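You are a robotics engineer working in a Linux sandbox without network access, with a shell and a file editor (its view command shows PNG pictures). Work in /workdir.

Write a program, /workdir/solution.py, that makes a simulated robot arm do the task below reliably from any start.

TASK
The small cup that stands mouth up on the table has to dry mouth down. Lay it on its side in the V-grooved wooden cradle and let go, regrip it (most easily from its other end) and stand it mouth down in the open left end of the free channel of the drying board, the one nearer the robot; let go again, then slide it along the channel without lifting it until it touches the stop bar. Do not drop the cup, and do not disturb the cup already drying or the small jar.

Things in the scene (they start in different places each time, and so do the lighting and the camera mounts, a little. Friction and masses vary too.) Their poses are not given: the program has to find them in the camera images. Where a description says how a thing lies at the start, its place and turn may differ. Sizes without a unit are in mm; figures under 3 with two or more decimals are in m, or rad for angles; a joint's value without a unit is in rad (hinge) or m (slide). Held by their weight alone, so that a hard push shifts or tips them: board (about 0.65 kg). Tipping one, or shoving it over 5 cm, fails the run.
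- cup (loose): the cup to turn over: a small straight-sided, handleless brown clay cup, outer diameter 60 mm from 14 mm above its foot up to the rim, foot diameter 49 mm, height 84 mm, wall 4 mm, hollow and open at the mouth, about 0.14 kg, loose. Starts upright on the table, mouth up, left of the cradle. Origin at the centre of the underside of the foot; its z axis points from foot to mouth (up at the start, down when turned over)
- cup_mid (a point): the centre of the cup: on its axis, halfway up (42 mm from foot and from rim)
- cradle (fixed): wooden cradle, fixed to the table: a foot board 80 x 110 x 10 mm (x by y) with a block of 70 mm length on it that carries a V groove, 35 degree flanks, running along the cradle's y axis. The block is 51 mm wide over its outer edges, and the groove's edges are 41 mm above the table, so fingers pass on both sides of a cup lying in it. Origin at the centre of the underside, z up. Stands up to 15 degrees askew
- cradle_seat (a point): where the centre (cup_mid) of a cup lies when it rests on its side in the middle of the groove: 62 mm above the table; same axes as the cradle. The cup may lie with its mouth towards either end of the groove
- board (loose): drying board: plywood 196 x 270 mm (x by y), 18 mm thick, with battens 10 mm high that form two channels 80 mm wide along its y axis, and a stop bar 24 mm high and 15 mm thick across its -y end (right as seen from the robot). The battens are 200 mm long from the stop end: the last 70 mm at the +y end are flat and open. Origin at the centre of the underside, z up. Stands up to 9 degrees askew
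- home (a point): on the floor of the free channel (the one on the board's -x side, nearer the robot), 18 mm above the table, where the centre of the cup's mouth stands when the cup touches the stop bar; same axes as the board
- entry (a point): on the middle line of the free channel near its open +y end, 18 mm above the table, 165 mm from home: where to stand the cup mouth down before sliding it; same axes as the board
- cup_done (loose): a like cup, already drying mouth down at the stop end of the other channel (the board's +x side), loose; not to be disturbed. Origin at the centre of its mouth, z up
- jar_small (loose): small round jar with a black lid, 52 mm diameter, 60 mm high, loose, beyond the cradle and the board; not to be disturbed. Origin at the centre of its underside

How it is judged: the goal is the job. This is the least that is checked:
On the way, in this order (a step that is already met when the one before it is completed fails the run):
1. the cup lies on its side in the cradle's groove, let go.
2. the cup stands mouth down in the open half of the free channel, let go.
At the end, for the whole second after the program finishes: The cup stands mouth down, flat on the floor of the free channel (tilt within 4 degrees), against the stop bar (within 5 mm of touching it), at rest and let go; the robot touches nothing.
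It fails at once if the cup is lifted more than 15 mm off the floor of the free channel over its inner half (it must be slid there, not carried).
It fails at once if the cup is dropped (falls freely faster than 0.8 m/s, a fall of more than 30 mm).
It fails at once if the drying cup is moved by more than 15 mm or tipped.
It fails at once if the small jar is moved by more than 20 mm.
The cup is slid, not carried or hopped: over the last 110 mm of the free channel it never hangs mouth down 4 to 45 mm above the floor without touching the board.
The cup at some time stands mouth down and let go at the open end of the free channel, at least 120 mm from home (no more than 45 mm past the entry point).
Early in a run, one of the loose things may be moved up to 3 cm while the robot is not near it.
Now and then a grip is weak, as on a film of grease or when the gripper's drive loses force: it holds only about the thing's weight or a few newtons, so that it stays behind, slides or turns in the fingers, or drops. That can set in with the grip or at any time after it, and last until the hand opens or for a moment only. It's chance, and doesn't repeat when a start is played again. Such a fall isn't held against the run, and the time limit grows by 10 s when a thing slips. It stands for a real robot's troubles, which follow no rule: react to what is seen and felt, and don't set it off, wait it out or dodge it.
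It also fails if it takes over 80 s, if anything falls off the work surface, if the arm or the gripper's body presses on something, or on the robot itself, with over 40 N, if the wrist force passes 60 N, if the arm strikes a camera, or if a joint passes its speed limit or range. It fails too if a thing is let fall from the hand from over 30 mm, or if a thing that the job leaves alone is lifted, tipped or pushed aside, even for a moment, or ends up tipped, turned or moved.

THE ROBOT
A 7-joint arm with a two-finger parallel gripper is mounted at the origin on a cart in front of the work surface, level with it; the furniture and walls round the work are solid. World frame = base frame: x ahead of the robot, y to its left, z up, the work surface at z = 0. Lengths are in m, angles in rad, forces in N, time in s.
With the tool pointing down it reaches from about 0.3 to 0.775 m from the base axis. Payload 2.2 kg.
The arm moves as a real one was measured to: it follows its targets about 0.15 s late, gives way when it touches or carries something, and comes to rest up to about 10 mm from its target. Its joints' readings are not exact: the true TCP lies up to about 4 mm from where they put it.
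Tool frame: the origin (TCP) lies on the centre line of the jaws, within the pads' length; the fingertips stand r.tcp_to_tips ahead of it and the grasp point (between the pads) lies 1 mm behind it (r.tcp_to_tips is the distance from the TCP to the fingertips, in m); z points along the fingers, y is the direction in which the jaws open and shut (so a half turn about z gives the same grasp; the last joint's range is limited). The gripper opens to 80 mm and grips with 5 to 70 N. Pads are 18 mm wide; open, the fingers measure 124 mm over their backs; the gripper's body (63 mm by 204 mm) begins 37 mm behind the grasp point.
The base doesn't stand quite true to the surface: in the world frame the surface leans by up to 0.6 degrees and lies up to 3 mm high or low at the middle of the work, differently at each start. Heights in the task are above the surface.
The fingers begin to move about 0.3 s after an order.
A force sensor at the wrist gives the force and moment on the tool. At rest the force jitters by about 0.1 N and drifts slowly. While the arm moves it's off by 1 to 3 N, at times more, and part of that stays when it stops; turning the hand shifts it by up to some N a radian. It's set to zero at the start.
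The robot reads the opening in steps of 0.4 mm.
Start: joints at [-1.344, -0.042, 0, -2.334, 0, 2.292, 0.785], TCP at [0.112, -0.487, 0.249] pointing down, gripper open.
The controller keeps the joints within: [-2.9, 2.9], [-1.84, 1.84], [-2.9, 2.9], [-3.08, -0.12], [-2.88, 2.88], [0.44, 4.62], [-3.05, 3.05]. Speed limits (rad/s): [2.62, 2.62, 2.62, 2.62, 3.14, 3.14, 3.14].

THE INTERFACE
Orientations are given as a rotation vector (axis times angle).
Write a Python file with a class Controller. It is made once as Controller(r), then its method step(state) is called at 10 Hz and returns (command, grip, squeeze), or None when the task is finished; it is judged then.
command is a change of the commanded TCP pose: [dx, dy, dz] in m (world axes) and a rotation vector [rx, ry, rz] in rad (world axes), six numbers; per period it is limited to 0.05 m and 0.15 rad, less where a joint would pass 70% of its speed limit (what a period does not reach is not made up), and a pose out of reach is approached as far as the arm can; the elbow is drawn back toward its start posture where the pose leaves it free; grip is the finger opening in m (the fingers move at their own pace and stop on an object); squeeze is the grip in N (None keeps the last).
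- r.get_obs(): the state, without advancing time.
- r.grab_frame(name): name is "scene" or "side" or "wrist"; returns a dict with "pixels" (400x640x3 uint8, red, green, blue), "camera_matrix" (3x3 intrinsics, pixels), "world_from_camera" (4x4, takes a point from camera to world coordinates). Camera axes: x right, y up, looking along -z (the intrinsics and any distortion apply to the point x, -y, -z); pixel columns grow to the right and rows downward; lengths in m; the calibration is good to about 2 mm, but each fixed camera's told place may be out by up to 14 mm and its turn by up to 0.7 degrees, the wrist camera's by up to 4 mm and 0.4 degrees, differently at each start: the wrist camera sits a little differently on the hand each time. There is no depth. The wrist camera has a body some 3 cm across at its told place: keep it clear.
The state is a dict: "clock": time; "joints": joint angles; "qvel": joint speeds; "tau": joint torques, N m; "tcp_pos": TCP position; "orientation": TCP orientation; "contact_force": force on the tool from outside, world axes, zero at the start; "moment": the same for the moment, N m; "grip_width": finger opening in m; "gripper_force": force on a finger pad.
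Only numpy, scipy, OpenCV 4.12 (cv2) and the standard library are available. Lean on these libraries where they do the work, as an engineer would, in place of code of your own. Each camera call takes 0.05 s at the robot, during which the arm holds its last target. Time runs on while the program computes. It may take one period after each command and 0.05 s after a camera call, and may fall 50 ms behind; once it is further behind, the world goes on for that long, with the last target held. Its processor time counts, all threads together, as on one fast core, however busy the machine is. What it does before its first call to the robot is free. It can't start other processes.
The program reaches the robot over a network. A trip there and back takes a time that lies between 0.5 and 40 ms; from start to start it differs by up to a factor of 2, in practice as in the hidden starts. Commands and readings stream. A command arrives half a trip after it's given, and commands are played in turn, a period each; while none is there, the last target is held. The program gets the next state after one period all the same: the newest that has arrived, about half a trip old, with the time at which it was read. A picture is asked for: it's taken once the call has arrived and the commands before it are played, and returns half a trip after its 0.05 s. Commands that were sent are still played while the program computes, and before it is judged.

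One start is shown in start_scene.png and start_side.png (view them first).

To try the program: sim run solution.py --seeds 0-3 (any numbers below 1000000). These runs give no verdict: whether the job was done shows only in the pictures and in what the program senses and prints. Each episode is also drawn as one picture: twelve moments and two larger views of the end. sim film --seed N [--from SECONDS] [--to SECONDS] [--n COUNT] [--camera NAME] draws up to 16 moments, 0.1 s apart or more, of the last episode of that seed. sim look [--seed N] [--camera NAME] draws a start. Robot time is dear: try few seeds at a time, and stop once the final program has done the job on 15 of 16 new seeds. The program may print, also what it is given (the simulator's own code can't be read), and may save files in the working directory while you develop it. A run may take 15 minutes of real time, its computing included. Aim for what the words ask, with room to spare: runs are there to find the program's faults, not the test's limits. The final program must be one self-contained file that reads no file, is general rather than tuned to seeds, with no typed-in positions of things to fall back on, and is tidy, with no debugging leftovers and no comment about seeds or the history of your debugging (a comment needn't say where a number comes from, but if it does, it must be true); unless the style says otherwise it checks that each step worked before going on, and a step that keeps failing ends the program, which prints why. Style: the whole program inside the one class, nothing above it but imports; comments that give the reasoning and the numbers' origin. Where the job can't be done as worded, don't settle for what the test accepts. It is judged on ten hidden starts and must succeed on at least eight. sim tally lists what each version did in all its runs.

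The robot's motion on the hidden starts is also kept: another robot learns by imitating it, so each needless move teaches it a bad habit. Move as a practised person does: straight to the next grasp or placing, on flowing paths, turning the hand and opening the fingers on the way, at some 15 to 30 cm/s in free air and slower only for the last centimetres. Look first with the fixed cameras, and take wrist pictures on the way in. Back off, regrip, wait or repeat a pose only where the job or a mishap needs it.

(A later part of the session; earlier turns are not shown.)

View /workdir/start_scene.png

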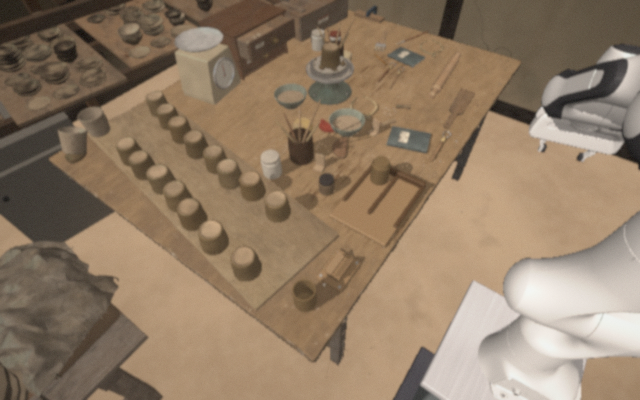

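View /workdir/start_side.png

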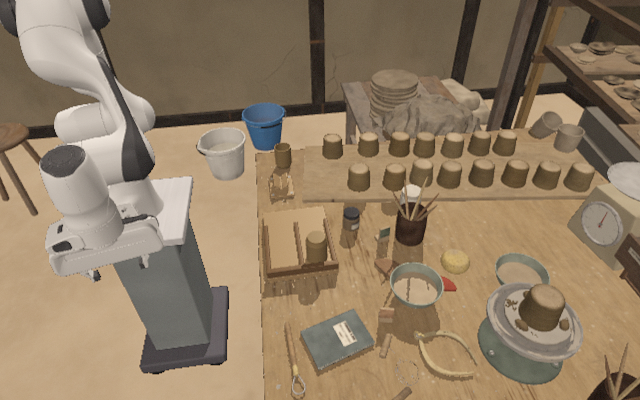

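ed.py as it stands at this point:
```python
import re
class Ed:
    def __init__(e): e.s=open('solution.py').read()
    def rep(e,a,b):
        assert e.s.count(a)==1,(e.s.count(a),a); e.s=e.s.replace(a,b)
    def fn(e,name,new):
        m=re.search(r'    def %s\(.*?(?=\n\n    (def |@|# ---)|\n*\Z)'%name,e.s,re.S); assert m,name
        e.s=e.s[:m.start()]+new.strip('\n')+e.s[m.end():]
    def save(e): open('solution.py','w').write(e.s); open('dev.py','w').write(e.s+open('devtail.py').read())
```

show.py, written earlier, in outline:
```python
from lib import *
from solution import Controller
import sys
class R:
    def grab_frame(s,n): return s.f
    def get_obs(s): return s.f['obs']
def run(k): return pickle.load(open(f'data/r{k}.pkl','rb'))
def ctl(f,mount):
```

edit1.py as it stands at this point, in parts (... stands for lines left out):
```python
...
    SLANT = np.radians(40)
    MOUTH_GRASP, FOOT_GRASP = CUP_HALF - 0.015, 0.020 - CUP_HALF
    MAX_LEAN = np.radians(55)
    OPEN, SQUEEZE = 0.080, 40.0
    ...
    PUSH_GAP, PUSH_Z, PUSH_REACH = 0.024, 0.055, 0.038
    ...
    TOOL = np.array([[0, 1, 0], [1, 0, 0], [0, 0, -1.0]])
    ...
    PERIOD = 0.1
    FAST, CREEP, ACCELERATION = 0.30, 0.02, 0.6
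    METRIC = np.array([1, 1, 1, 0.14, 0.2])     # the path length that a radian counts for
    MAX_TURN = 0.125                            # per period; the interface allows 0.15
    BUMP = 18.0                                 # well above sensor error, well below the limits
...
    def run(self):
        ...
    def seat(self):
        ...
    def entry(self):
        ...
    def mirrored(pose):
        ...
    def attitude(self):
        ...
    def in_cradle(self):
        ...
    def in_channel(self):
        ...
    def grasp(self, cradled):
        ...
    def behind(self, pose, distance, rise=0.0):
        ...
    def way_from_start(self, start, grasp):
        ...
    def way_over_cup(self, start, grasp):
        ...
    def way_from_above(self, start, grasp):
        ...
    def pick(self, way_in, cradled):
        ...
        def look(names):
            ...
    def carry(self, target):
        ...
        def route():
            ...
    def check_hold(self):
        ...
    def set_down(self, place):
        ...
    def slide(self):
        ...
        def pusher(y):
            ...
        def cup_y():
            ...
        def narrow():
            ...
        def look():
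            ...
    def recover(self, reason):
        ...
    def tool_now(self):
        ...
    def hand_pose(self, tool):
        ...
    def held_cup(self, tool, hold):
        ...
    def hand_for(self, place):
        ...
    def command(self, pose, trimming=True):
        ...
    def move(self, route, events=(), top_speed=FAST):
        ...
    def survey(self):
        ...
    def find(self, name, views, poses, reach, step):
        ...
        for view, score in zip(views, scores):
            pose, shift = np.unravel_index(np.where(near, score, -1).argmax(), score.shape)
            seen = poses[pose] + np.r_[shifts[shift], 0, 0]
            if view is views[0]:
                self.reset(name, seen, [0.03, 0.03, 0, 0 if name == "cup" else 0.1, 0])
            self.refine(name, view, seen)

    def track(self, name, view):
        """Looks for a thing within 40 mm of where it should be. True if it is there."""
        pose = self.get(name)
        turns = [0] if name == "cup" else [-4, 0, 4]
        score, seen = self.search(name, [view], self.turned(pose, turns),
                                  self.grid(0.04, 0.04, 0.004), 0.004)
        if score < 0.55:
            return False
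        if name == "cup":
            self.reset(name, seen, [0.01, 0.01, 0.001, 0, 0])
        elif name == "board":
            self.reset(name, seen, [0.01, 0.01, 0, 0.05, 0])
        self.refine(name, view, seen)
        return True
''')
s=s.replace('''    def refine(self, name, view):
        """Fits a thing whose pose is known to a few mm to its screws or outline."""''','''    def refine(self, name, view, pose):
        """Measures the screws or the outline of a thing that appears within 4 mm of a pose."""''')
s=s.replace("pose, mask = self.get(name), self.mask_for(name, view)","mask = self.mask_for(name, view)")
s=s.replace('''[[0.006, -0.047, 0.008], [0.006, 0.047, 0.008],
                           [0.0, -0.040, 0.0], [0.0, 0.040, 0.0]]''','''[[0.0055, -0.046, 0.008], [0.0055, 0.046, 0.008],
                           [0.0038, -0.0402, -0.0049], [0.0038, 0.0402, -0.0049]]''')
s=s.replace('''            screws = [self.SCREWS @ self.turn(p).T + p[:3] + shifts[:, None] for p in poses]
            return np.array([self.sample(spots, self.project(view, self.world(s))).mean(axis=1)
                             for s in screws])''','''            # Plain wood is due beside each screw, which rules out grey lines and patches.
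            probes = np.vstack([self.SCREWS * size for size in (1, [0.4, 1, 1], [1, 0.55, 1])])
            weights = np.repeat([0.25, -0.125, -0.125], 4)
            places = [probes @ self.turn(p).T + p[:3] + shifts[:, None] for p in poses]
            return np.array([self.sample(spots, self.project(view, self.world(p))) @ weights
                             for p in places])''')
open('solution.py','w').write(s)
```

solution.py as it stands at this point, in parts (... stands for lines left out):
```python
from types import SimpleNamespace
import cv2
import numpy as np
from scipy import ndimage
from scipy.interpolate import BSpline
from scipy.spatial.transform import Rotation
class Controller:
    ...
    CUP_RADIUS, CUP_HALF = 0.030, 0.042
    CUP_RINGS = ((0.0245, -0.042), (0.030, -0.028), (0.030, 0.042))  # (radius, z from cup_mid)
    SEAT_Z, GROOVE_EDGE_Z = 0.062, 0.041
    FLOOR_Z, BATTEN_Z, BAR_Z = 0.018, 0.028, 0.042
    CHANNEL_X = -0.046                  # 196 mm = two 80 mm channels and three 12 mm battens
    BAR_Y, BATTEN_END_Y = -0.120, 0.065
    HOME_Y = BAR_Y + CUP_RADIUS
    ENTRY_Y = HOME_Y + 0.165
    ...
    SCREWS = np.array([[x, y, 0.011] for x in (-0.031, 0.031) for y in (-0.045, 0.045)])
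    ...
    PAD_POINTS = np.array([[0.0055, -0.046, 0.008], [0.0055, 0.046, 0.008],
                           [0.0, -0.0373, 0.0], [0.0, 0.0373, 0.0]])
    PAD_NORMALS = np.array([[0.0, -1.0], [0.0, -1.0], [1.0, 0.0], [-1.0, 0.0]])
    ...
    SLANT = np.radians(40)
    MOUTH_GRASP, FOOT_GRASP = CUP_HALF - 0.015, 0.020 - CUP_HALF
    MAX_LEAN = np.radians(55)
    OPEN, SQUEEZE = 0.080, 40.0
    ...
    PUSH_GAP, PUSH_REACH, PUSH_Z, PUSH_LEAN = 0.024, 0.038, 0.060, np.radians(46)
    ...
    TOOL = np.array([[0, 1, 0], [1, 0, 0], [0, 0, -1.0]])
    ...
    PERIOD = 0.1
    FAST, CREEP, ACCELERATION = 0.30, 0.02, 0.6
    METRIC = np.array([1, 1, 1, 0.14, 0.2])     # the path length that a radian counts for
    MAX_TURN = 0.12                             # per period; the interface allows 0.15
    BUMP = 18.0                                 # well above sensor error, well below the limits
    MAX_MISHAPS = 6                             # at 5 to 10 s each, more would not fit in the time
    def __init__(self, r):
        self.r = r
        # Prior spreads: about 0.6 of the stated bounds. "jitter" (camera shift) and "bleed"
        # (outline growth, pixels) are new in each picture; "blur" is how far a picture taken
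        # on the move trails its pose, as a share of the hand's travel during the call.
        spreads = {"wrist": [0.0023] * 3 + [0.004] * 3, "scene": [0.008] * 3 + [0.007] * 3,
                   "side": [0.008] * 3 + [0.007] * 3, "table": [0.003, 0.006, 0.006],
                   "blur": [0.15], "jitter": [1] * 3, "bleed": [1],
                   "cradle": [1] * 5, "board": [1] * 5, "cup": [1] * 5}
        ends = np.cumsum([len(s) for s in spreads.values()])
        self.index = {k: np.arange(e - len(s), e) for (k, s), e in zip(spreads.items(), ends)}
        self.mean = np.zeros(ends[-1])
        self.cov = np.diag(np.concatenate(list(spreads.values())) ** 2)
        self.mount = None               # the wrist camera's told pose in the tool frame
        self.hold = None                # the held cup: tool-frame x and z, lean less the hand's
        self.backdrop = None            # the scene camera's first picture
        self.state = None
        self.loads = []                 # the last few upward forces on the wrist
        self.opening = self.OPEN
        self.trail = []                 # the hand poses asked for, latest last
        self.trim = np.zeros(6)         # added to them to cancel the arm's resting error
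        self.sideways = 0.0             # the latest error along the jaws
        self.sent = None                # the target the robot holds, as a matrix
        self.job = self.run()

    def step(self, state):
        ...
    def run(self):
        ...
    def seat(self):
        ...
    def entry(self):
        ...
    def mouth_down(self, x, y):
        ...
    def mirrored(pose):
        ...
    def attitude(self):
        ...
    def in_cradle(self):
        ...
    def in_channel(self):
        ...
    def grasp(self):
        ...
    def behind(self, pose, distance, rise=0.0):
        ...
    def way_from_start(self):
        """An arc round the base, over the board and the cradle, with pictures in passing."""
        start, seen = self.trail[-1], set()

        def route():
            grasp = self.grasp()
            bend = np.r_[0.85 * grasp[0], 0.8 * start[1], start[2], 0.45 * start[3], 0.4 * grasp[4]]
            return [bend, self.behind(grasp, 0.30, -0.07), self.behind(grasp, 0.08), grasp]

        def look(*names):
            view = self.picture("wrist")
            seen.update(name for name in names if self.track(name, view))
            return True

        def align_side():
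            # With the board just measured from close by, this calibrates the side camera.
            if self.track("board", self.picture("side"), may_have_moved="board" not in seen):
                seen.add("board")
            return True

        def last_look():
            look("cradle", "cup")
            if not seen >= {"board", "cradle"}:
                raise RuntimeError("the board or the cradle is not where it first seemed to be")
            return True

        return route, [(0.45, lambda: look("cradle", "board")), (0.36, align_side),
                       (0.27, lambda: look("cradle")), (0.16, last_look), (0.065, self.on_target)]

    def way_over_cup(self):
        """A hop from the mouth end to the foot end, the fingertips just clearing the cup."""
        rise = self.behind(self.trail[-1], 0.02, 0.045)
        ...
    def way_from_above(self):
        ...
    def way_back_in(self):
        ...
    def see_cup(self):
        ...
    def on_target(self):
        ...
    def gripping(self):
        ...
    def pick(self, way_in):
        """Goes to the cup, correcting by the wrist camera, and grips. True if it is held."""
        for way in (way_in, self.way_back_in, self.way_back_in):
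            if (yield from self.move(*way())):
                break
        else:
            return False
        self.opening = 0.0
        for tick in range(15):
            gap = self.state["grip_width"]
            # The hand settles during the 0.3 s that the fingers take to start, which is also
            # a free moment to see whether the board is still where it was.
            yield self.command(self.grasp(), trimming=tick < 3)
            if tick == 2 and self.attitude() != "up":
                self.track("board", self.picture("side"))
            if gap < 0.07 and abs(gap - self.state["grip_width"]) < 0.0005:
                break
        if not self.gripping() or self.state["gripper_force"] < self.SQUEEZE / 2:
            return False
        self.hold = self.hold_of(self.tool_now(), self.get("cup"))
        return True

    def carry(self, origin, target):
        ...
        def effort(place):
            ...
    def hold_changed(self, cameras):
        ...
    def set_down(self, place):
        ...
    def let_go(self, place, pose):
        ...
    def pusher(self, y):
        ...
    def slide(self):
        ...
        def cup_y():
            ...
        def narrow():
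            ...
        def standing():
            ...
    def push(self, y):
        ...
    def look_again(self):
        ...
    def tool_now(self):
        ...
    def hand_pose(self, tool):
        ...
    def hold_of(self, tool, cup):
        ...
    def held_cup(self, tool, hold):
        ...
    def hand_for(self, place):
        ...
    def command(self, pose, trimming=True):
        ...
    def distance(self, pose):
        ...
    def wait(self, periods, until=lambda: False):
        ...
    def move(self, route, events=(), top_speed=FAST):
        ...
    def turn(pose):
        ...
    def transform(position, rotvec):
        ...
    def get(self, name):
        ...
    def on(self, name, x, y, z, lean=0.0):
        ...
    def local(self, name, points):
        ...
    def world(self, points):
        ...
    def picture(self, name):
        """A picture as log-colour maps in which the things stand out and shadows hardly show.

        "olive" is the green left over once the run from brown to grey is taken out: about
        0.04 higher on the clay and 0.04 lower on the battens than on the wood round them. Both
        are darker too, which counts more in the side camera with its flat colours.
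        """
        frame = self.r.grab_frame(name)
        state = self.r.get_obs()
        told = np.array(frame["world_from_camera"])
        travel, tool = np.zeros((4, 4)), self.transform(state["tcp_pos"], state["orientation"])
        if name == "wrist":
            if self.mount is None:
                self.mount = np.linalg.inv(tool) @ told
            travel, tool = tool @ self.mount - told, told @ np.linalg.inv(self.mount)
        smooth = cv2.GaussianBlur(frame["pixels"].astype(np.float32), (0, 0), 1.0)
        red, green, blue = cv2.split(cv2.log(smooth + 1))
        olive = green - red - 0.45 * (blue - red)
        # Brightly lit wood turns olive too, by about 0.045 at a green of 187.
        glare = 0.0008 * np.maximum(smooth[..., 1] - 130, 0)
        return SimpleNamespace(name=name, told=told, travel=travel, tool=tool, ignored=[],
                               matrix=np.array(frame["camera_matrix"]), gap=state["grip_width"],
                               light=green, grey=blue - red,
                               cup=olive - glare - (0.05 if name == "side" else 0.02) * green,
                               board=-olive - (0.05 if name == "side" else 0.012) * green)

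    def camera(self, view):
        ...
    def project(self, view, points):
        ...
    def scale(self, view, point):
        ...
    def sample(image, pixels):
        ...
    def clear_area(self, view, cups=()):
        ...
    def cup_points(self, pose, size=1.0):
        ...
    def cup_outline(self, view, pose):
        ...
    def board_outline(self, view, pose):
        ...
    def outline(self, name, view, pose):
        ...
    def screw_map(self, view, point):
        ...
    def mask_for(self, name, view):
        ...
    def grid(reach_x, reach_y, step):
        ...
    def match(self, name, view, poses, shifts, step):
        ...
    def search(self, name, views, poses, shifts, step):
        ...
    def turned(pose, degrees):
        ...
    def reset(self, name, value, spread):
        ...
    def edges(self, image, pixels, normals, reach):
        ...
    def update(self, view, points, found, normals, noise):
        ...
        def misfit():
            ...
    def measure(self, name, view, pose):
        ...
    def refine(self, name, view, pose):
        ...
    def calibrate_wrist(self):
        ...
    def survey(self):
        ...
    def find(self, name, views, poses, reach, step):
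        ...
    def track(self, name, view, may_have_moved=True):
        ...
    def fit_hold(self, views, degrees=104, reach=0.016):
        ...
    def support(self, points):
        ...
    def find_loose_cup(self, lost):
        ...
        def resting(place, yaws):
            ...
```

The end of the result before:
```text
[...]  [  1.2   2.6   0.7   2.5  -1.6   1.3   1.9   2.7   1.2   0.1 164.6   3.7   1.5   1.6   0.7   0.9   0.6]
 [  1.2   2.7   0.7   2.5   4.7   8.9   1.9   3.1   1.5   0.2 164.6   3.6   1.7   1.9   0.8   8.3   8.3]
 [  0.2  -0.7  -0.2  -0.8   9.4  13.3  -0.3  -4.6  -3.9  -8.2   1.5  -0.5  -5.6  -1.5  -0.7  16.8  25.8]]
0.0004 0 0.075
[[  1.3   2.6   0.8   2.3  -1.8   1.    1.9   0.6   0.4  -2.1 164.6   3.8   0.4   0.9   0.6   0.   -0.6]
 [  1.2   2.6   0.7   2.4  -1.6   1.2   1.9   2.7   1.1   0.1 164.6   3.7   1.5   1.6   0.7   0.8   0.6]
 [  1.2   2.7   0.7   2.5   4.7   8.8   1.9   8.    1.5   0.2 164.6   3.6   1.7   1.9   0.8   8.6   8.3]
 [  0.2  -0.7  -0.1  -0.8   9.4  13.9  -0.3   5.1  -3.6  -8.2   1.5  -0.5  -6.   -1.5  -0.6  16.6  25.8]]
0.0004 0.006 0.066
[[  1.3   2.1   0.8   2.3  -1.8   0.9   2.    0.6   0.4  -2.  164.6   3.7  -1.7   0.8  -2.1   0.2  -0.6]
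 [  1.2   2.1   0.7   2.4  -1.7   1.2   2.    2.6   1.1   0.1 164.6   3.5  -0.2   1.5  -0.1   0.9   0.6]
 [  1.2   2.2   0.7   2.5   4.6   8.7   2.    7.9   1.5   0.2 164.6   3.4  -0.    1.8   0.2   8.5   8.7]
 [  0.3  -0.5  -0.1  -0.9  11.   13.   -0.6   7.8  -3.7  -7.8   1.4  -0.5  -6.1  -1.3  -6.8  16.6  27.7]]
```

```bash
cd /workdir; cat > edit8.py <<'E'
from ed import *
e=Ed()
e.rep('''board=-olive - (0.05 if name == "side" else 0.012) * green)''','''board=-olive - board_dark * green)''')
e.rep('''cup=olive - glare - (0.05 if name == "side" else 0.02) * green,''','''cup=olive - glare - cup_dark * green,''')
e.rep('''        return SimpleNamespace(''','''        cup_dark, board_dark = {"wrist": (0.02, 0), "scene": (0.02, 0.012), "side": (0.05, 0.05)}[name]
        return SimpleNamespace(''')
a=e.s.index("        def align_side");b=e.s.index("        def last_look")
e.s=e.s[:a]+'''        def note_board():
            # Taken while the board's pose is fresh, so that a later picture can show any shift.
            self.board_view = self.picture("side")
            return True

'''+e.s[b:]
e.rep("(0.36, align_side)","(0.36, note_board)")
e.rep('''(0.27, lambda: look("cradle")), (0.16, last_look), (0.065, self.on_target)]''','''(0.27, lambda: look("cradle", *{"board"} - seen)), (0.16, last_look),
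                       (0.065, self.on_target)]''')
e.rep('''            if tick == 2 and self.attitude() != "up":
                self.track("board", self.picture("side"))
''','''            if tick == 2 and self.in_cradle():
                self.follow_board()
''')
e.rep('''        self.state = None
''','''        self.board_view = None          # a side picture of the board at its estimated pose
        self.state = None
''')
e.fn('track','''
    def track(self, name, view):
        """Looks for a thing within 56 mm of where it should be. True if it is there."""
        turns = [0] if name == "cup" else [0, -2, 2, -4, 4]
        score, seen = self.search(name, [view], self.turned(self.get(name), turns),
                                  self.grid(0.056, 0.056, 0.004), 0.004)
        if score < 0.5:
            return False
        # Loose things may have been moved, so what was known of their place is dropped.
        if name == "cup":
            self.reset(name, seen, [0.01, 0.01, 0.001, 0, 0])
        elif name == "board":
            self.reset(name, seen, [0.01, 0.01, 0, 0.05, 0])
        self.refine(name, view, seen)
        return True

    def follow_board(self):
        """Moves the board's estimate if the side camera shows that it has shifted."""
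        def from_above(view, pose, margin):
            """The battens and the bar as if seen from overhead, 2 mm a pixel, shading removed."""
            xs, ys = np.arange(-52 - margin, 53 + margin), np.arange(-70 - margin, 38 + margin)
            plane = np.stack(np.meshgrid(0.002 * xs, 0.002 * ys, [self.BATTEN_Z]), axis=-1)[:, :, 0]
            points = self.world(plane @ self.turn(pose).T + pose[:3])
            patch = self.sample(view.light, self.project(view, points))
            return np.clip(patch - cv2.GaussianBlur(patch, (0, 0), 4), -0.15, 0.15)

        view, pose, margin = self.picture("side"), self.get("board"), 22
        before, poses = from_above(self.board_view, pose, 0), self.turned(pose, range(-6, 7))
        scores = np.array([cv2.matchTemplate(from_above(view, p, margin), before, cv2.TM_CCOEFF_NORMED)
                           for p in poses])
        if scores.max() > scores[6, margin, margin] + 0.08:
            best, row, column = np.unravel_index(scores.argmax(), scores.shape)
            shift = self.turn(poses[best]) @ [column - margin, row - margin, 0] * 0.002
            self.mean[self.index["board"]] = poses[best] + np.r_[shift, 0, 0]
            self.board_view = view
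''')
e.save()
E
python3 edit8.py; cat > fb.py <<'E'
from show import *
import time
for k in range(1,18):
    L,F,T,M=run(k);S=[f for f in F if f['name']=='side'];out=[]
    for d in ([0,0,0,0,0],[.012,-.02,0,.03,0],[0,.008,0,0,0]):
        c,v=ctl(S[-2],M);c.board_view=ctl(S[1],M)[1];b=c.get('board')
        Q=np.array([[x,y,.028] for x in (-.1,.1) for y in (-.1,.1)]);pr=lambda p:c.project(v,c.world(Q@c.turn(p).T+p[:3])).astype('f4')
        c.r.f=dict(S[-2],pixels=cv2.warpPerspective(S[-2]['pixels'],cv2.getPerspectiveTransform(pr(b),pr(b+d)),(640,400)))
        t=time.process_time();c.follow_board();out.append(((c.get('board')-b-d)[[0,1,3]]*1e3).round())
    print(k,*out,'%.3f'%(time.process_time()-t))
E
python3 fb.py; sim run dev.py --seeds 22 | grep -v drawn; sim run dev.py --seeds 25 | grep -v drawn;  python3 summ.py 18 19; python3 show.py 19 l 4 22
```

```text
1 [0. 0. 0.] [-0. -0.  5.] [ 0. -0.  0.] 0.033
2 [0. 0. 0.] [-1. -2.  5.] [-0. -2.  0.] 0.035
3 [0. 0. 0.] [  0.   0. -13.] [-0. -0.  0.] 0.030
4 [0. 0. 0.] [  0.   0. -13.] [ 0. -0.  0.] 0.033
5 [0. 0. 0.] [-1. -1.  5.] [-1.  0. 17.] 0.033
6 [0. 0. 0.] [-1. -1.  5.] [ 1. -0.  0.] 0.031
7 [0. 0. 0.] [-1. -1.  5.] [-1. -0.  0.] 0.033
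8 [0. 0. 0.] [-1. -0.  5.] [ 1. -0.  0.] 0.039
9 [0. 0. 0.] [  1.  -1. -13.] [ 1. -0.  0.] 0.033
10 [0. 0. 0.] [ 0. -1.  5.] [  1.  -0. -17.] 0.038
11 [0. 0. 0.] [ 1. -2.  5.] [ 0. -0.  0.] 0.036
12 [0. 0. 0.] [-1. -0.  5.] [ 1. -0.  0.] 0.034
13 [0. 0. 0.] [-0. -1.  5.] [-0. -2.  0.] 0.037
14 [0. 0. 0.] [-0. -0.  5.] [ 0. -0.  0.] 0.040
15 [0. 0. 0.] [-0. -1.  5.] [ 1. -0.  0.] 0.045
16 [0. 0. 0.] [0. 0. 5.] [ 0. -0.  0.] 0.045
17 [0. 0. 0.] [ 0. -0.  5.] [1. 0. 0.] 0.043
seed 22: ran (22.38 s, 0.59 s of it while the program computed)
  peaks (forces smoothed over 0.04 s; joint_speed as a share of its limit): {'wrist_N': 4.92, 'joint_speed': 0.64}
  printed:
    The cup stands mouth down against the stop bar.
    log 18
1 run
seed 25: ran (21.92 s, 0.63 s of it while the program computed)
  peaks (forces smoothed over 0.04 s; joint_speed as a share of its limit): {'wrist_N': 5.51, 'joint_speed': 0.67}
  printed:
    The cup stands mouth down against the stop bar.
    log 19
1 run
18 T 20.9 cup [ 0.6 -2.8 -0.1] shove [0.5 1.5] cradle [0.463 0.051 0.176] board [ 0.507 -0.253 -0.133] grasp err [[3.0, -0.0, 1.0], [2.0, 0.0, 3.0]] creep 0 cpu 0.05
     cr.64 bo.93 cr.78 cr.37 cu.00 cu.96 cu.00 cu.98 cu.00 cu.97 cu.99 cu.95 cu.86 cu.00
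     Fy [] tab [ 0.0008  0.0011 -0.0043] cam [0.0011 0.0018 0.0023]
19 T 20.4 cup [ 0.7 -0.5 -0.1] shove [-0.   0.2] cradle [ 0.452 -0.046  0.147] board [ 0.518 -0.309  0.122] grasp err [[2.0, -1.0, 2.0], [2.0, -1.0, 3.0]] creep 0 cpu 0.05
     cr.67 bo.89 cr.90 cr.47 cu.00 cu.96 cu.90 cu.00 cu.95 cu.99 cu.98 cu.97 cu.89 cu.00
     Fy [] tab [ 0.0028  0.0009 -0.0046] cam [0.0031 0.0024 0.0005]
4.01 pick/move      [450.8 -33.3 190.7] e [ -3.8 -73.8  32.9] [  5. -39.] F [ 1.6 -0.  -1.6] g 80.1 0 
4.11 pick/move      [451.2  -5.1 181.1] e [ -2.6 -71.4  39.4] [  7. -40.] F [1.  0.7 0.1] g 80.1 0 
4.27 pick/move      [450.4  35.9 163.4] e [ -1.7 -54.8  39.8] [  8. -40.] F [-0.3  3.3  0.7] g 80.1 0 
4.37 pick/move      [450.6  51.  153.3] e [  0.5 -57.9  45.5] [  8. -40.] F [-0.3 -1.8  1.4] g 80.1 0 
4.47 pick/move      [450.   70.7 140.1] e [ -4.2 -34.3  30.1] [  8. -40.] F [ 0.6 -0.5  0.5] g 80.1 0 
4.62 pick/move      [447.1 103.3 114.4] e [-15.1   6.   -0.1] [  8. -40.] F [-0.9  3.1 -2.2] g 80.1 0 
4.72 pick/move      [449.9 107.5 107.7] e [-16.3   8.4  -1.6] [  8. -40.] F [-1.4  1.7 -0.6] g 80.1 0 
4.83 pick/move      [460.9 100.2 111.2] e [ -3.4 -10.4  15.3] [  8. -40.] F [ 0.5 -0.3  0.1] g 80.1 0 
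4.99 pick/move      [472.6  91.  115.3] e [  9.7 -27.5  28.7] [  8. -40.] F [ 0.8 -0.7  1.4] g 80.1 0 
5.09 pick/move      [469.5  95.5 110.1] e [  7.6 -28.5  30. ] [  8. -40.] F [ 0.5 -2.4  1.1] g 80.1 0 
5.19 pick/move      [464.3 106.4  99.8] e [  3.1 -21.5  24.2] [  8. -40.] F [-0.5  1.   0.1] g 80.1 0 
5.29 pick/move      [460.3 116.5  88.2] e [ -0.6 -14.   15.7] [  8. -40.] F [0.4 0.4 0.2] g 80.1 0 
5.39 pick/move      [458.2 122.8  79.7] e [-2.4 -9.6  9.4] [  8. -40.] F [ 0.7  1.2 -0.8] g 80.1 0 
5.49 pick           [458.6 126.   75.4] e [-1.9 -6.5  5.2] [  8. -40.] F [ 0.5 -0.4 -0.7] g 80.1 0 
5.59 pick           [459.9 128.   73.4] e [-0.6 -4.5  3.2] [  8. -40.] F [-0.2 -0.1 -0.4] g 80.1 0 
5.69 pick           [460.9 129.4  72.5] e [ 0.4 -3.1  2.3] [  8. -40.] F [0.2 0.3 0.3] g 80.1 0 
5.79 pick           [461.6 130.2  72.3] e [ 1.1 -2.3  2.1] [  8. -40.] F [0.1 0.1 0.2] g 80.1 0 
5.89 pick           [462.1 130.8  72.3] e [ 1.6 -1.7  2. ] [  8. -40.] F [-0.3  0.3  0.2] g 74.5 0 
5.99 pick           [462.3 131.3  72.1] e [ 1.8 -1.2  1.9] [  8. -40.] F [0.1 0.6 0.2] g 65.0 0 
6.09 pick           [462.3 131.5  72.1] e [ 1.8 -1.   1.8] [  8. -40.] F [-0.5  0.2  0.5] g 60.1 40 
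6.19 carry/move     [462.3 131.5  72.1] e [ 1.8 -0.7 -4.1] [  8. -40.] F [-0.2  0.5  0.6] g 60.1 40 
6.29 carry/move     [462.3 131.5  72.1] e [  2.    1.5 -14.9] [  8. -39.] F [-0.  -0.   0.4] g 60.1 40 
6.39 carry/move     [462.5 131.6  72.2] e [  2.7   7.2 -27. ] [  8. -35.] F [-0.   0.3 -1.1] g 60.1 40 
6.49 carry/move     [464.1 131.8  73.7] e [  5.1  16.7 -36.4] [  8. -30.] F [-0.2  0.1 -1.7] g 60.1 40 
6.59 carry/move     [468.3 130.7  80.3] e [ 10.3  26.4 -37.9] [  8. -23.] F [ 0.3  0.4 -3.5] g 60.1 40 
6.69 carry/move     [471.9 124.9  90.9] e [ 14.7  31.3 -32.5] [  8. -17.] F [ 0.8 -1.5 -1.4] g 60.1 40 
6.79 carry/move     [471.1 115.4 102.2] e [ 14.9  31.9 -24.7] [  8. -11.] F [ 0.4  0.9 -1.6] g 60.1 40 
6.96 carry/move     [462.3 101.5 116.3] e [  6.9  27.2 -12.6] [ 8. -5.] F [0.3 0.1 0.2] g 60.1 40 
7.06 carry/move     [457.2  94.5 119.7] e [  2.5  28.8 -10.4] [ 8. -0.] F [-0.6 -0.2 -1.9] g 60.1 40 
7.16 carry/move     [453.7  83.  120.5] e [ -0.3  25.6 -10.1] [8. 5.] F [ 0.9  0.1 -2.1] g 60.1 40 
7.26 carry/move     [451.7  72.6 121.2] e [-1.6 23.2 -9.2] [ 8. 10.] F [ 0.  -0.7 -0.8] g 60.1 40 
7.36 carry/move     [450.5  64.2 122. ] e [-2.1 22.8 -7.6] [ 8. 14.] F [-0.3 -0.9 -1.3] g 60.1 40 
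7.46 carry/move     [450.5  57.2 122.4] e [-1.4 23.8 -5.9] [ 8. 19.] F [-0.5  0.7 -0.9] g 60.1 40 
7.56 carry/move     [450.5  50.7 121.9] e [-0.7 25.4 -4.3] [ 8. 24.] F [ 0.6  0.7 -0.7] g 60.1 40 
7.66 carry/move     [448.4  43.4 120.9] e [-2.1 26.4 -2.2] [ 8. 29.] F [ 1.   0.2 -3.4] g 60.1 40 
7.76 carry/move     [444.8  35.2 119.9] e [-4.9 27.1  1.3] [ 8. 34.] F [-0.7 -0.2 -2.4] g 60.1 40 
7.86 carry/move     [441.8  26.6 119.6] e [-7.1 28.   7.9] [ 8. 40.] F [-1.3  0.1 -1.2] g 60.1 40 
7.96 carry/move     [440.3  17.6 118.2] e [-8.3 23.1 10.4] [ 8. 42.] F [-0.3 -0.4  0.1] g 60.1 40 
8.12 carry/move     [440.4   5.1 110.3] e [-7.8 14.4  7.2] [ 8. 44.] F [ 0.8  0.3 -1.9] g 60.1 40 
8.22 carry/move     [443.3   1.5 105.4] e [-4.6 14.4  7.9] [ 8. 47.] F [ 0.  -0.4 -1.3] g 60.1 40 
8.32 carry/move     [446.6  -2.6 101.9] e [-1.  13.3 11.8] [ 8. 48.] F [ 1.6  1.  -0.2] g 60.1 40 
8.42 carry/move     [448.4  -6.7  97.9] e [ 1.  10.8 13.9] [ 8. 49.] F [ 0.4  0.4 -1. ] g 60.1 40 
8.52 carry/move     [448.7 -10.5  92.2] e [ 1.2  7.7 13. ] [ 8. 50.] F [ 0.2  0.2 -1.8] g 60.1 40 
8.62 carry/move     [448.3 -13.2  85.3] e [0.9 5.2 9.6] [ 8. 50.] F [-1.1  0.2 -1.7] g 60.1 40 
8.72 carry/move     [448.5 -14.9  79.2] e [1.1 3.5 4.9] [ 8. 50.] F [-0.1  0.2 -1.3] g 60.1 40 
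8.82 carry/set_down [449.1 -16.1  75. ] e [1.7 2.3 2.8] [ 8. 50.] F [-0.2  0.2 -1.6] g 60.1 40 
8.92 carry/set_down [449.8 -17.1  73. ] e [2.4 1.3 2.8] [ 8. 50.] F [ 0.7  0.5 -1.1] g 60.1 40 
9.02 carry/set_down [450.2 -17.8  72.5] e [2.8 0.6 4.3] [ 8. 50.] F [ 0.3  0.1 -1.4] g 60.1 40 
9.12 carry/set_down [450.1 -18.1  72.1] e [2.7 0.3 5.8] [ 8. 50.] F [ 0.6 -0.2 -1.3] g 60.1 40 
9.22 carry/set_down [449.7 -18.4  71.1] e [2.3 0.  6.9] [ 8. 50.] F [ 0.5  0.2 -1. ] g 60.1 40 
9.32 carry/set_down [449.3 -18.6  69.7] e [ 1.9 -0.2  7.4] [ 8. 50.] F [ 0.8  0.5 -1.3] g 60.1 40 
9.42 carry/set_down [449.2 -18.8  67.9] e [ 1.8 -0.4  7.7] [ 8. 50.] F [-0.1 -0.2 -1.1] g 60.1 40 
9.52 carry/set_down/let_go [449.1 -19.   66.2] e [ 1.7 -0.6  3. ] [ 8. 50.] F [-4.1  0.9  7. ] g 60.1 40 
9.62 carry/set_down/let_go [449.1 -19.2  66.3] e [ 1.7 -0.8  3.1] [ 8. 50.] F [-2.8  0.3  2.6] g 60.1 40 
9.72 carry/set_down/let_go [449.3 -19.3  66.6] e [ 1.9 -0.9  3.3] [ 8. 50.] F [-0.7  0.1 -0.5] g 60.1 40 
9.82 carry/set_down/let_go [449.6 -19.5  66.9] e [ 2.2 -1.1  3.6] [ 8. 50.] F [-0.3  0.1 -1.3] g 60.1 40 
9.92 pick/move      [450.1 -19.7  67.2] e [ 2.8 -2.5 -1.8] [ 8. 49.] F [ 0.3 -0.  -0.1] g 65.4 0 
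10.02 pick/move      [450.6 -19.9  67.7] e [  3.4  -3.2 -10.5] [ 8. 47.] F [0.4 0.3 0.2] g 74.8 0 
10.12 pick/move      [451.3 -19.6  68.2] e [  3.9  -1.4 -19. ] [ 8. 43.] F [-0.   0.5 -0.2] g 79.4 0 
10.22 pick/move      [453.2 -19.2  70.1] e [  5.3   2.5 -24.9] [ 8. 37.] F [-0.8  0.6 -1.3] g 79.8 0 
10.32 pick/move      [457.3 -18.2  75.2] e [  8.8   7.7 -25.2] [ 8. 30.] F [0.5 1.5 0. ] g 80.1 0 
10.42 pick/move      [459.6 -19.8  82.6] e [ 10.4  10.7 -21.8] [ 8. 23.] F [ 0.4  0.2 -0.2] g 80.1 0 
10.52 pick/move      [459.2 -26.2  90.7] e [  9.4   8.9 -16.3] [ 8. 16.] F [-0.2  0.7 -0.3] g 80.1 0 
10.62 pick/move      [456.2 -34.5  97.6] e [  5.7   4.7 -11. ] [ 8. 10.] F [-0.   0.1  0.8] g 80.1 0 
10.72 pick/move      [452.  -41.8 102.4] e [ 1.   1.  -7.1] [8. 5.] F [-0.6 -0.1  2.5] g 80.1 0 
10.82 pick/move      [448.7 -46.8 105.5] e [-2.8 -0.9 -4.5] [8. 1.] F [ 0.2 -0.4  2.2] g 80.1 0 
10.92 pick/move      [447.1 -49.5 107.2] e [-4.8 -0.6 -2.8] [ 8. -4.] F [ 0.2 -0.5  1.3] g 80.1 0 
11.02 pick/move      [446.7 -51.2 108. ] e [-5.6  0.5 -1.9] [ 8. -8.] F [ 0.1 -0.6  0.6] g 80.1 0 
11.12 pick/move      [446.6 -53.2 107.9] e [-6.1  1.4 -1.5] [  8. -12.] F [-0.3  0.1 -0.9] g 80.1 0 
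11.22 pick/move      [447.  -56.6 108.7] e [-6.1  0.8  0.1] [  8. -16.] F [ 1.8 -0.7 -0.2] g 80.1 0 
11.32 pick/move      [446.5 -59.8 110.2] e [-7.6  0.9  3.3] [  8. -21.] F [-0.8 -0.   0. ] g 80.1 0 
11.48 pick/move      [447.8 -63.8 112.4] e [-7.1  0.6  7.9] [  8. -26.] F [ 0.5 -1.2  0.7] g 80.1 0 
11.58 pick/move      [448.6 -63.7 111.5] e [-7.2  4.2 10.4] [  8. -32.] F [-0.5  0.6  0.6] g 80.1 0 
11.68 pick/move      [449.2 -64.4 109.4] e [-7.3  6.8 13.8] [  8. -38.] F [0.6 1.4 1. ] g 80.1 0 
11.78 pick/move      [450.  -68.3 106.4] e [-6.9  4.9 17.2] [  8. -43.] F [-0.6  1.   1. ] g 80.1 0 
11.88 pick/move      [451.  -72.8 102. ] e [-6.1  0.9 19.2] [  8. -47.] F [-0.7 -0.5  1.1] g 80.1 0 
11.98 pick/move      [452.7 -76.3  95.5] e [-4.4 -3.1 18.8] [  8. -48.] F [1.2 0.5 1.7] g 80.1 0 
12.08 pick/move      [455.2 -77.8  87.2] e [-1.8 -5.5 15.7] [  8. -49.] F [ 0.2 -0.4 -0.3] g 80.1 0 
12.18 pick/move      [457.9 -76.7  78.6] e [ 1.  -5.5 11.2] [  8. -50.] F [ 1.4  0.6 -0.2] g 80.1 0 
12.28 pick/move      [460.2 -74.   71.4] e [ 3.5 -3.7  7. ] [  8. -50.] F [-0.2  0.6 -0.3] g 80.1 0 
12.38 pick/move      [461.7 -71.1  66.6] e [ 5.  -1.   2.8] [  8. -50.] F [ 1.   0.3 -1. ] g 80.1 0 
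12.48 pick           [461.9 -69.   63.9] e [5.2 1.1 0.1] [  8. -50.] F [0.3 0.1 0.1] g 80.1 0 
12.58 pick           [461.3 -68.3  63.1] e [ 4.6  1.8 -0.7] [  8. -50.] F [ 0.1 -0.1  0.1] g 80.1 0 
12.68 pick           [460.5 -68.9  64. ] e [3.8 1.2 0.2] [  8. -50.] F [0.2 0.3 0. ] g 80.1 0 
12.78 pick           [459.9 -70.   65.1] e [3.2 0.1 1.3] [  8. -50.] F [0.8 0.1 0.3] g 80.1 0 cpu 0.05
12.95 pick           [459.7 -71.   66.2] e [ 3.  -0.9  2.4] [  8. -50.] F [-2.6 -1.4  2.5] g 68.4 2 
13.05 pick           [458.8 -70.7  66.8] e [ 2.1 -0.6  3. ] [  8. -50.] F [-1.3  0.  -0. ] g 60.1 40 
13.15 carry/move     [458.9 -70.3  66.9] e [ 2.2  0.  -2.9] [  8. -50.] F [-0.8 -0.1 -0.2] g 60.1 40 
13.25 carry/move     [459.1 -69.8  67.1] e [  2.3   2.7 -13.7] [  8. -49.] F [-0.4  0.1 -0.6] g 60.1 40 
13.35 carry/move     [459.5 -69.2  67.7] e [  2.5   9.1 -26.2] [  8. -46.] F [ 0.1  0.  -1.1] g 60.1 40 
13.45 carry/move     [460.8 -69.3  69.8] e [  3.4  18.7 -36.2] [  8. -40.] F [-0.2  0.6 -2.1] g 60.1 40 
13.55 carry/move     [464.5 -72.7  78. ] e [  6.7  28.2 -37.9] [  8. -34.] F [-0.7 -0.4 -2.3] g 60.1 40 
13.65 carry/move     [468.1 -80.9  91.9] e [  9.8  33.  -30.7] [  8. -27.] F [ 0.1  0.8 -1.3] g 60.1 40 
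13.75 carry/move     [468.8 -93.8 106.3] e [ 10.   32.9 -20.9] [  8. -20.] F [ 1.4  0.1 -1.7] g 60.1 40 
13.91 carry/move     [ 463.9 -110.8  123. ] e [ 4.7 28.8 -7.3] [  8. -13.] F [ 0.3 -0.7 -0.6] g 60.1 40 
14.01 carry/move     [ 460.  -118.   126.4] e [ 0.4 34.6 -5.7] [ 8. -6.] F [-0.   0.  -1.9] g 60.1 40 
14.11 carry/move     [ 457.1 -130.7  126.4] e [-3.1 34.9 -6.4] [8. 1.] F [-0.4 -0.3 -1.4] g 60.1 40 
14.21 carry/move     [ 455.6 -144.9  126.9] e [-5.  33.  -5.5] [7. 7.] F [ 1.2  0.1 -1.2] g 60.1 40 
14.31 carry/move     [ 455.1 -158.8  128.2] e [-5.9 30.2 -2.9] [ 7. 13.] F [ 0.9  1.9 -0.2] g 60.1 40 
14.41 carry/move     [ 455.3 -171.6  129.2] e [-6.1 27.3  0.1] [ 7. 19.] F [ 0.3  0.7 -0.6] g 60.1 40 
14.51 carry/move     [ 455.6 -182.8  128.9] e [-6.1 25.1  2.7] [ 7. 23.] F [ 0.8 -0.8 -0.1] g 60.1 40 
14.61 carry/move     [ 455.1 -192.   129.2] e [-6.9 24.1  6.5] [ 7. 28.] F [ 0.9 -0.3 -1.7] g 60.1 40 
14.78 carry/move     [ 453.9 -202.8  128.5] e [-8.4 21.2 10.7] [ 7. 32.] F [ 0.2  0.2 -2.1] g 60.1 40 
14.88 carry/move     [ 453.  -206.9  126.6] e [-9.4 21.5 12.5] [ 7. 34.] F [-0.2  0.6 -1.7] g 60.1 40 
14.97 carry/move     [ 453.5 -212.7  123.5] e [-9.1 19.8 14.3] [ 7. 36.] F [ 1.6  2.2 -0.2] g 60.1 40 
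15.07 carry/move     [ 455.3 -217.6  118.3] e [-7.4 17.6 14.2] [ 7. 38.] F [-0.1  1.2 -1.4] g 60.1 40 
15.18 carry/move     [ 458.3 -221.6  112.5] e [-4.4 15.1 12.9] [ 7. 39.] F [ 0.4  0.2 -0.9] g 60.1 40 
15.28 carry/move     [ 460.8 -225.6  106.8] e [-1.9 11.5 10.8] [ 7. 39.] F [ 0.3 -0.2 -1. ] g 60.1 40 
15.38 carry/move     [ 462.9 -229.1  101.6] e [0.2 8.2 7.7] [ 7. 39.] F [-0.3 -0.1 -1. ] g 60.1 40 
15.47 carry/set_down [ 464.4 -231.9   97.2] e [1.7 5.3 5.3] [ 7. 39.] F [ 1.2 -0.3 -1.2] g 60.1 40 
15.57 carry/set_down [ 465.4 -234.3   94.1] e [2.7 3.  4.2] [ 7. 39.] F [ 0.5 -1.1 -1.8] g 60.1 40 
15.68 carry/set_down [ 465.8 -236.2   92.4] e [3.1 1.1 4.5] [ 7. 39.] F [ 1.2  0.1 -1.3] g 60.1 40 
15.78 carry/set_down [ 465.6 -237.4   91.1] e [ 2.9 -0.2  5.3] [ 7. 39.] F [ 0.1  0.  -1.1] g 60.1 40 
15.88 carry/set_down [ 465.9 -238.3   90.9] e [ 3.2 -1.   7.1] [ 7. 39.] F [-0.7  0.3  0.9] g 60.1 40 
15.97 carry/set_down [ 466.  -238.6   90.8] e [ 3.3 -1.4  8.9] [ 7. 39.] F [-0.4  0.3  2.1] g 60.1 40 
16.07 carry/set_down/let_go [ 466.2 -239.    90.7] e [ 3.5 -1.7  3. ] [ 7. 39.] F [-0.9  0.6  4.2] g 60.1 40 
16.18 carry/set_down/let_go [ 466.4 -239.3   90.6] e [ 3.7 -2.   2.9] [ 7. 39.] F [-0.9  0.5  4.8] g 60.1 40 
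16.27 carry/set_down/let_go [ 466.7 -239.4   90.8] e [ 4.  -2.1  3.1] [ 7. 39.] F [0.1 0.5 0.3] g 60.1 40 
16.38 carry/set_down/let_go [ 466.8 -239.4   90.9] e [ 4.  -2.2  3.1] [ 7. 39.] F [-0.1  0.7  0.7] g 60.1 40 
16.48 slide/move     [ 466.7 -239.6   90.9] e [ 4.6 -7.6  3.2] [ 7. 40.] F [0.3 0.1 0.1] g 65.4 0 
16.57 slide/move     [ 466.6 -239.7   90.9] e [  5.8 -18.2   3.9] [ 7. 41.] F [ 0.1  0.4 -0.2] g 74.8 0 
16.68 slide/move     [ 466.8 -238.5   90.5] e [  7.7 -30.9   6.5] [ 7. 43.] F [ 0.6 -0.5  0.7] g 79.4 0 
16.77 slide/move     [ 466.3 -231.9   88.4] e [  8.3 -33.2   9.1] [ 7. 45.] F [-0.1 -0.4  0.5] g 79.8 0 
16.88 slide/move     [ 464.2 -218.3   84.4] e [  6.8 -24.5  10.3] [ 7. 46.] F [0.8 1.  0.4] g 80.1 0 
16.98 slide/move     [ 461.5 -203.    79.7] e [  4.4 -11.5  10.6] [ 7. 46.] F [ 0.2  1.5 -0. ] g 80.1 0 
17.07 slide/move     [ 459.2 -193.5   75.6] e [ 2.1 -2.6 10.3] [ 7. 46.] F [ 0.6  2.5 -0.4] g 80.1 0 
17.18 slide/move     [ 457.3 -190.9   71.8] e [ 0.2 -0.1  8.7] [ 7. 46.] F [ 0.8  1.3 -0.1] g 74.5 0 
17.27 slide/wait     [ 455.1 -191.7   68.2] e [-1.9 -0.9  5.1] [ 7. 46.] F [ 0.6  0.2 -1.5] g 65.0 0 
17.44 slide/push     [ 453.5 -192.2   64.7] e [-4.4  4.3  1. ] [ 7. 46.] F [-0.5  0.7 -0.6] g 48.4 0 
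17.54 slide/push     [ 453.9 -192.4   64.7] e [-5.4 16.   0.9] [ 7. 46.] F [-0.   0.5 -0.1] g 38.6 0 
17.64 slide/push     [ 455.2 -193.8   65.8] e [-5.9 29.5  1.9] [ 7. 46.] F [ 0.1  0.9 -0.3] g 28.4 0 
17.74 slide/push     [ 456.9 -200.9   67.9] e [-6.1 37.2  4. ] [ 7. 46.] F [ 0.8  1.8 -0.9] g 24.6 1 
17.84 slide/push     [ 458.  -214.8   70. ] e [-6.8 38.3  6. ] [ 7. 46.] F [ 0.9  1.5 -0. ] g 24.2 0 
17.94 slide/push     [ 459.1 -231.7   71. ] e [-7.5 36.3  7. ] [ 7. 46.] F [-0.5 -0.6 -0.2] g 24.2 0 
18.04 slide/push     [ 460.9 -247.5   70.7] e [-7.6 35.4  6.6] [ 7. 46.] F [0.4 0.5 0.5] g 23.8 0 
18.14 slide/push     [ 463.2 -262.4   70.4] e [-7.1 35.4  6.2] [ 7. 46.] F [-0.8 -0.1 -0.4] g 23.8 0 
18.24 slide/push     [ 465.9 -276.6   70.3] e [-6.2 36.   6.1] [ 7. 46.] F [ 0.3  1.3 -0.3] g 23.8 0 
18.34 slide/push     [ 468.5 -290.9   70.3] e [-5.4 36.6  6. ] [ 7. 46.] F [0.8 0.7 1.7] g 23.8 0 
18.44 slide/push     [ 470.8 -305.3   70.2] e [-4.7 34.4  5.8] [ 7. 46.] F [ 0.1  0.6 -1.6] g 23.8 0 
18.54 slide/push     [ 472.8 -319.8   70. ] e [-3.7 28.5  5.6] [ 7. 46.] F [0.5 0.3 0.7] g 23.8 0 
18.64 slide/push     [ 474.5 -333.5   69.5] e [-2.7 20.8  5.1] [ 7. 46.] F [-0.4 -0.3 -0.4] g 23.8 0 
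18.74 slide/push     [ 475.9 -344.2   68.5] e [-1.8 14.3  4. ] [ 7. 46.] F [-0.2 -0.7  0.1] g 23.8 0 
18.84 slide/push     [ 477.2 -351.3   67.2] e [-0.9 10.   2.6] [ 7. 46.] F [1.2 0.2 0.1] g 23.8 0 
18.94 slide/push     [ 478.3 -355.8   65.9] e [0.  7.6 1.4] [ 7. 46.] F [-0.2  0.3 -0.1] g 23.8 0 
19.04 slide/push     [ 479.2 -359.    65.3] e [0.7 5.8 0.8] [ 7. 46.] F [0.1 0.3 0.4] g 23.8 0 
19.14 slide/push     [ 479.7 -361.5   65.2] e [1.1 4.5 0.7] [ 7. 46.] F [-0.3  0.2  1.1] g 23.8 0 
19.24 slide/push     [ 480.  -363.3   65.3] e [1.2 4.  0.8] [ 7. 46.] F [-0.1  0.1  0.3] g 23.8 0 
19.34 slide/push     [ 480.2 -364.2   65.2] e [ 2.7 -6.9  0.7] [ 7. 46.] F [-0.2  1.5  1.3] g 23.8 1 
19.44 slide/move     [ 480.5 -364.4   65.2] e [  3.6 -12.9  -0.2] [ 7. 46.] F [-0.4  1.1  1. ] g 23.8 1 
19.54 slide/move     [ 481.6 -362.3   64.5] e [  5.9 -21.   -7.1] [ 7. 46.] F [-0.2 -1.1  0.5] g 23.8 0 
19.64 slide/move     [ 483.4 -356.7   62.3] e [  9.1 -26.5 -23.3] [ 7. 46.] F [ 0.1 -0.4  0.8] g 23.8 0 
19.74 slide/move     [ 484.4 -350.4   60. ] e [ 11.1 -27.8 -40.2] [ 7. 46.] F [ 0.8 -0.4 -0.6] g 23.8 0 
19.84 slide/move     [ 485.7 -342.6   63.3] e [ 12.8 -24.  -46.2] [ 7. 46.] F [-0.1 -0.9 -1.2] g 23.8 0 
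19.94 slide/move     [ 487.4 -334.3   76.1] e [ 15.  -18.8 -41.4] [ 7. 46.] F [ 1.7  1.4 -1.2] g 23.8 0 
20.04 slide/move     [ 486.3 -328.    93.1] e [ 14.1 -14.6 -30.1] [ 7. 46.] F [2.9 1.1 0.9] g 23.8 0 
20.14 slide/move     [ 481.5 -323.7  106.6] e [  9.5 -11.6 -20.5] [ 7. 46.] F [0.6 0.  1.8] g 23.8 0 
20.24 slide/move     [ 475.6 -320.4  115.2] e [  3.7  -9.3 -14.8] [ 7. 46.] F [ 0.2 -0.1 -0.1] g 23.8 0 
20.34 slide/move     [ 471.1 -317.4  120.6] e [-0.8 -6.3 -9.6] [ 7. 46.] F [-1.1  0.6 -0.7] g 23.8 0 
20.44                [ 468.9 -314.6  124.4] e [-3.1 -3.5 -5.8] [ 7. 46.] F [0.  0.7 0.5] g 23.8 0
```

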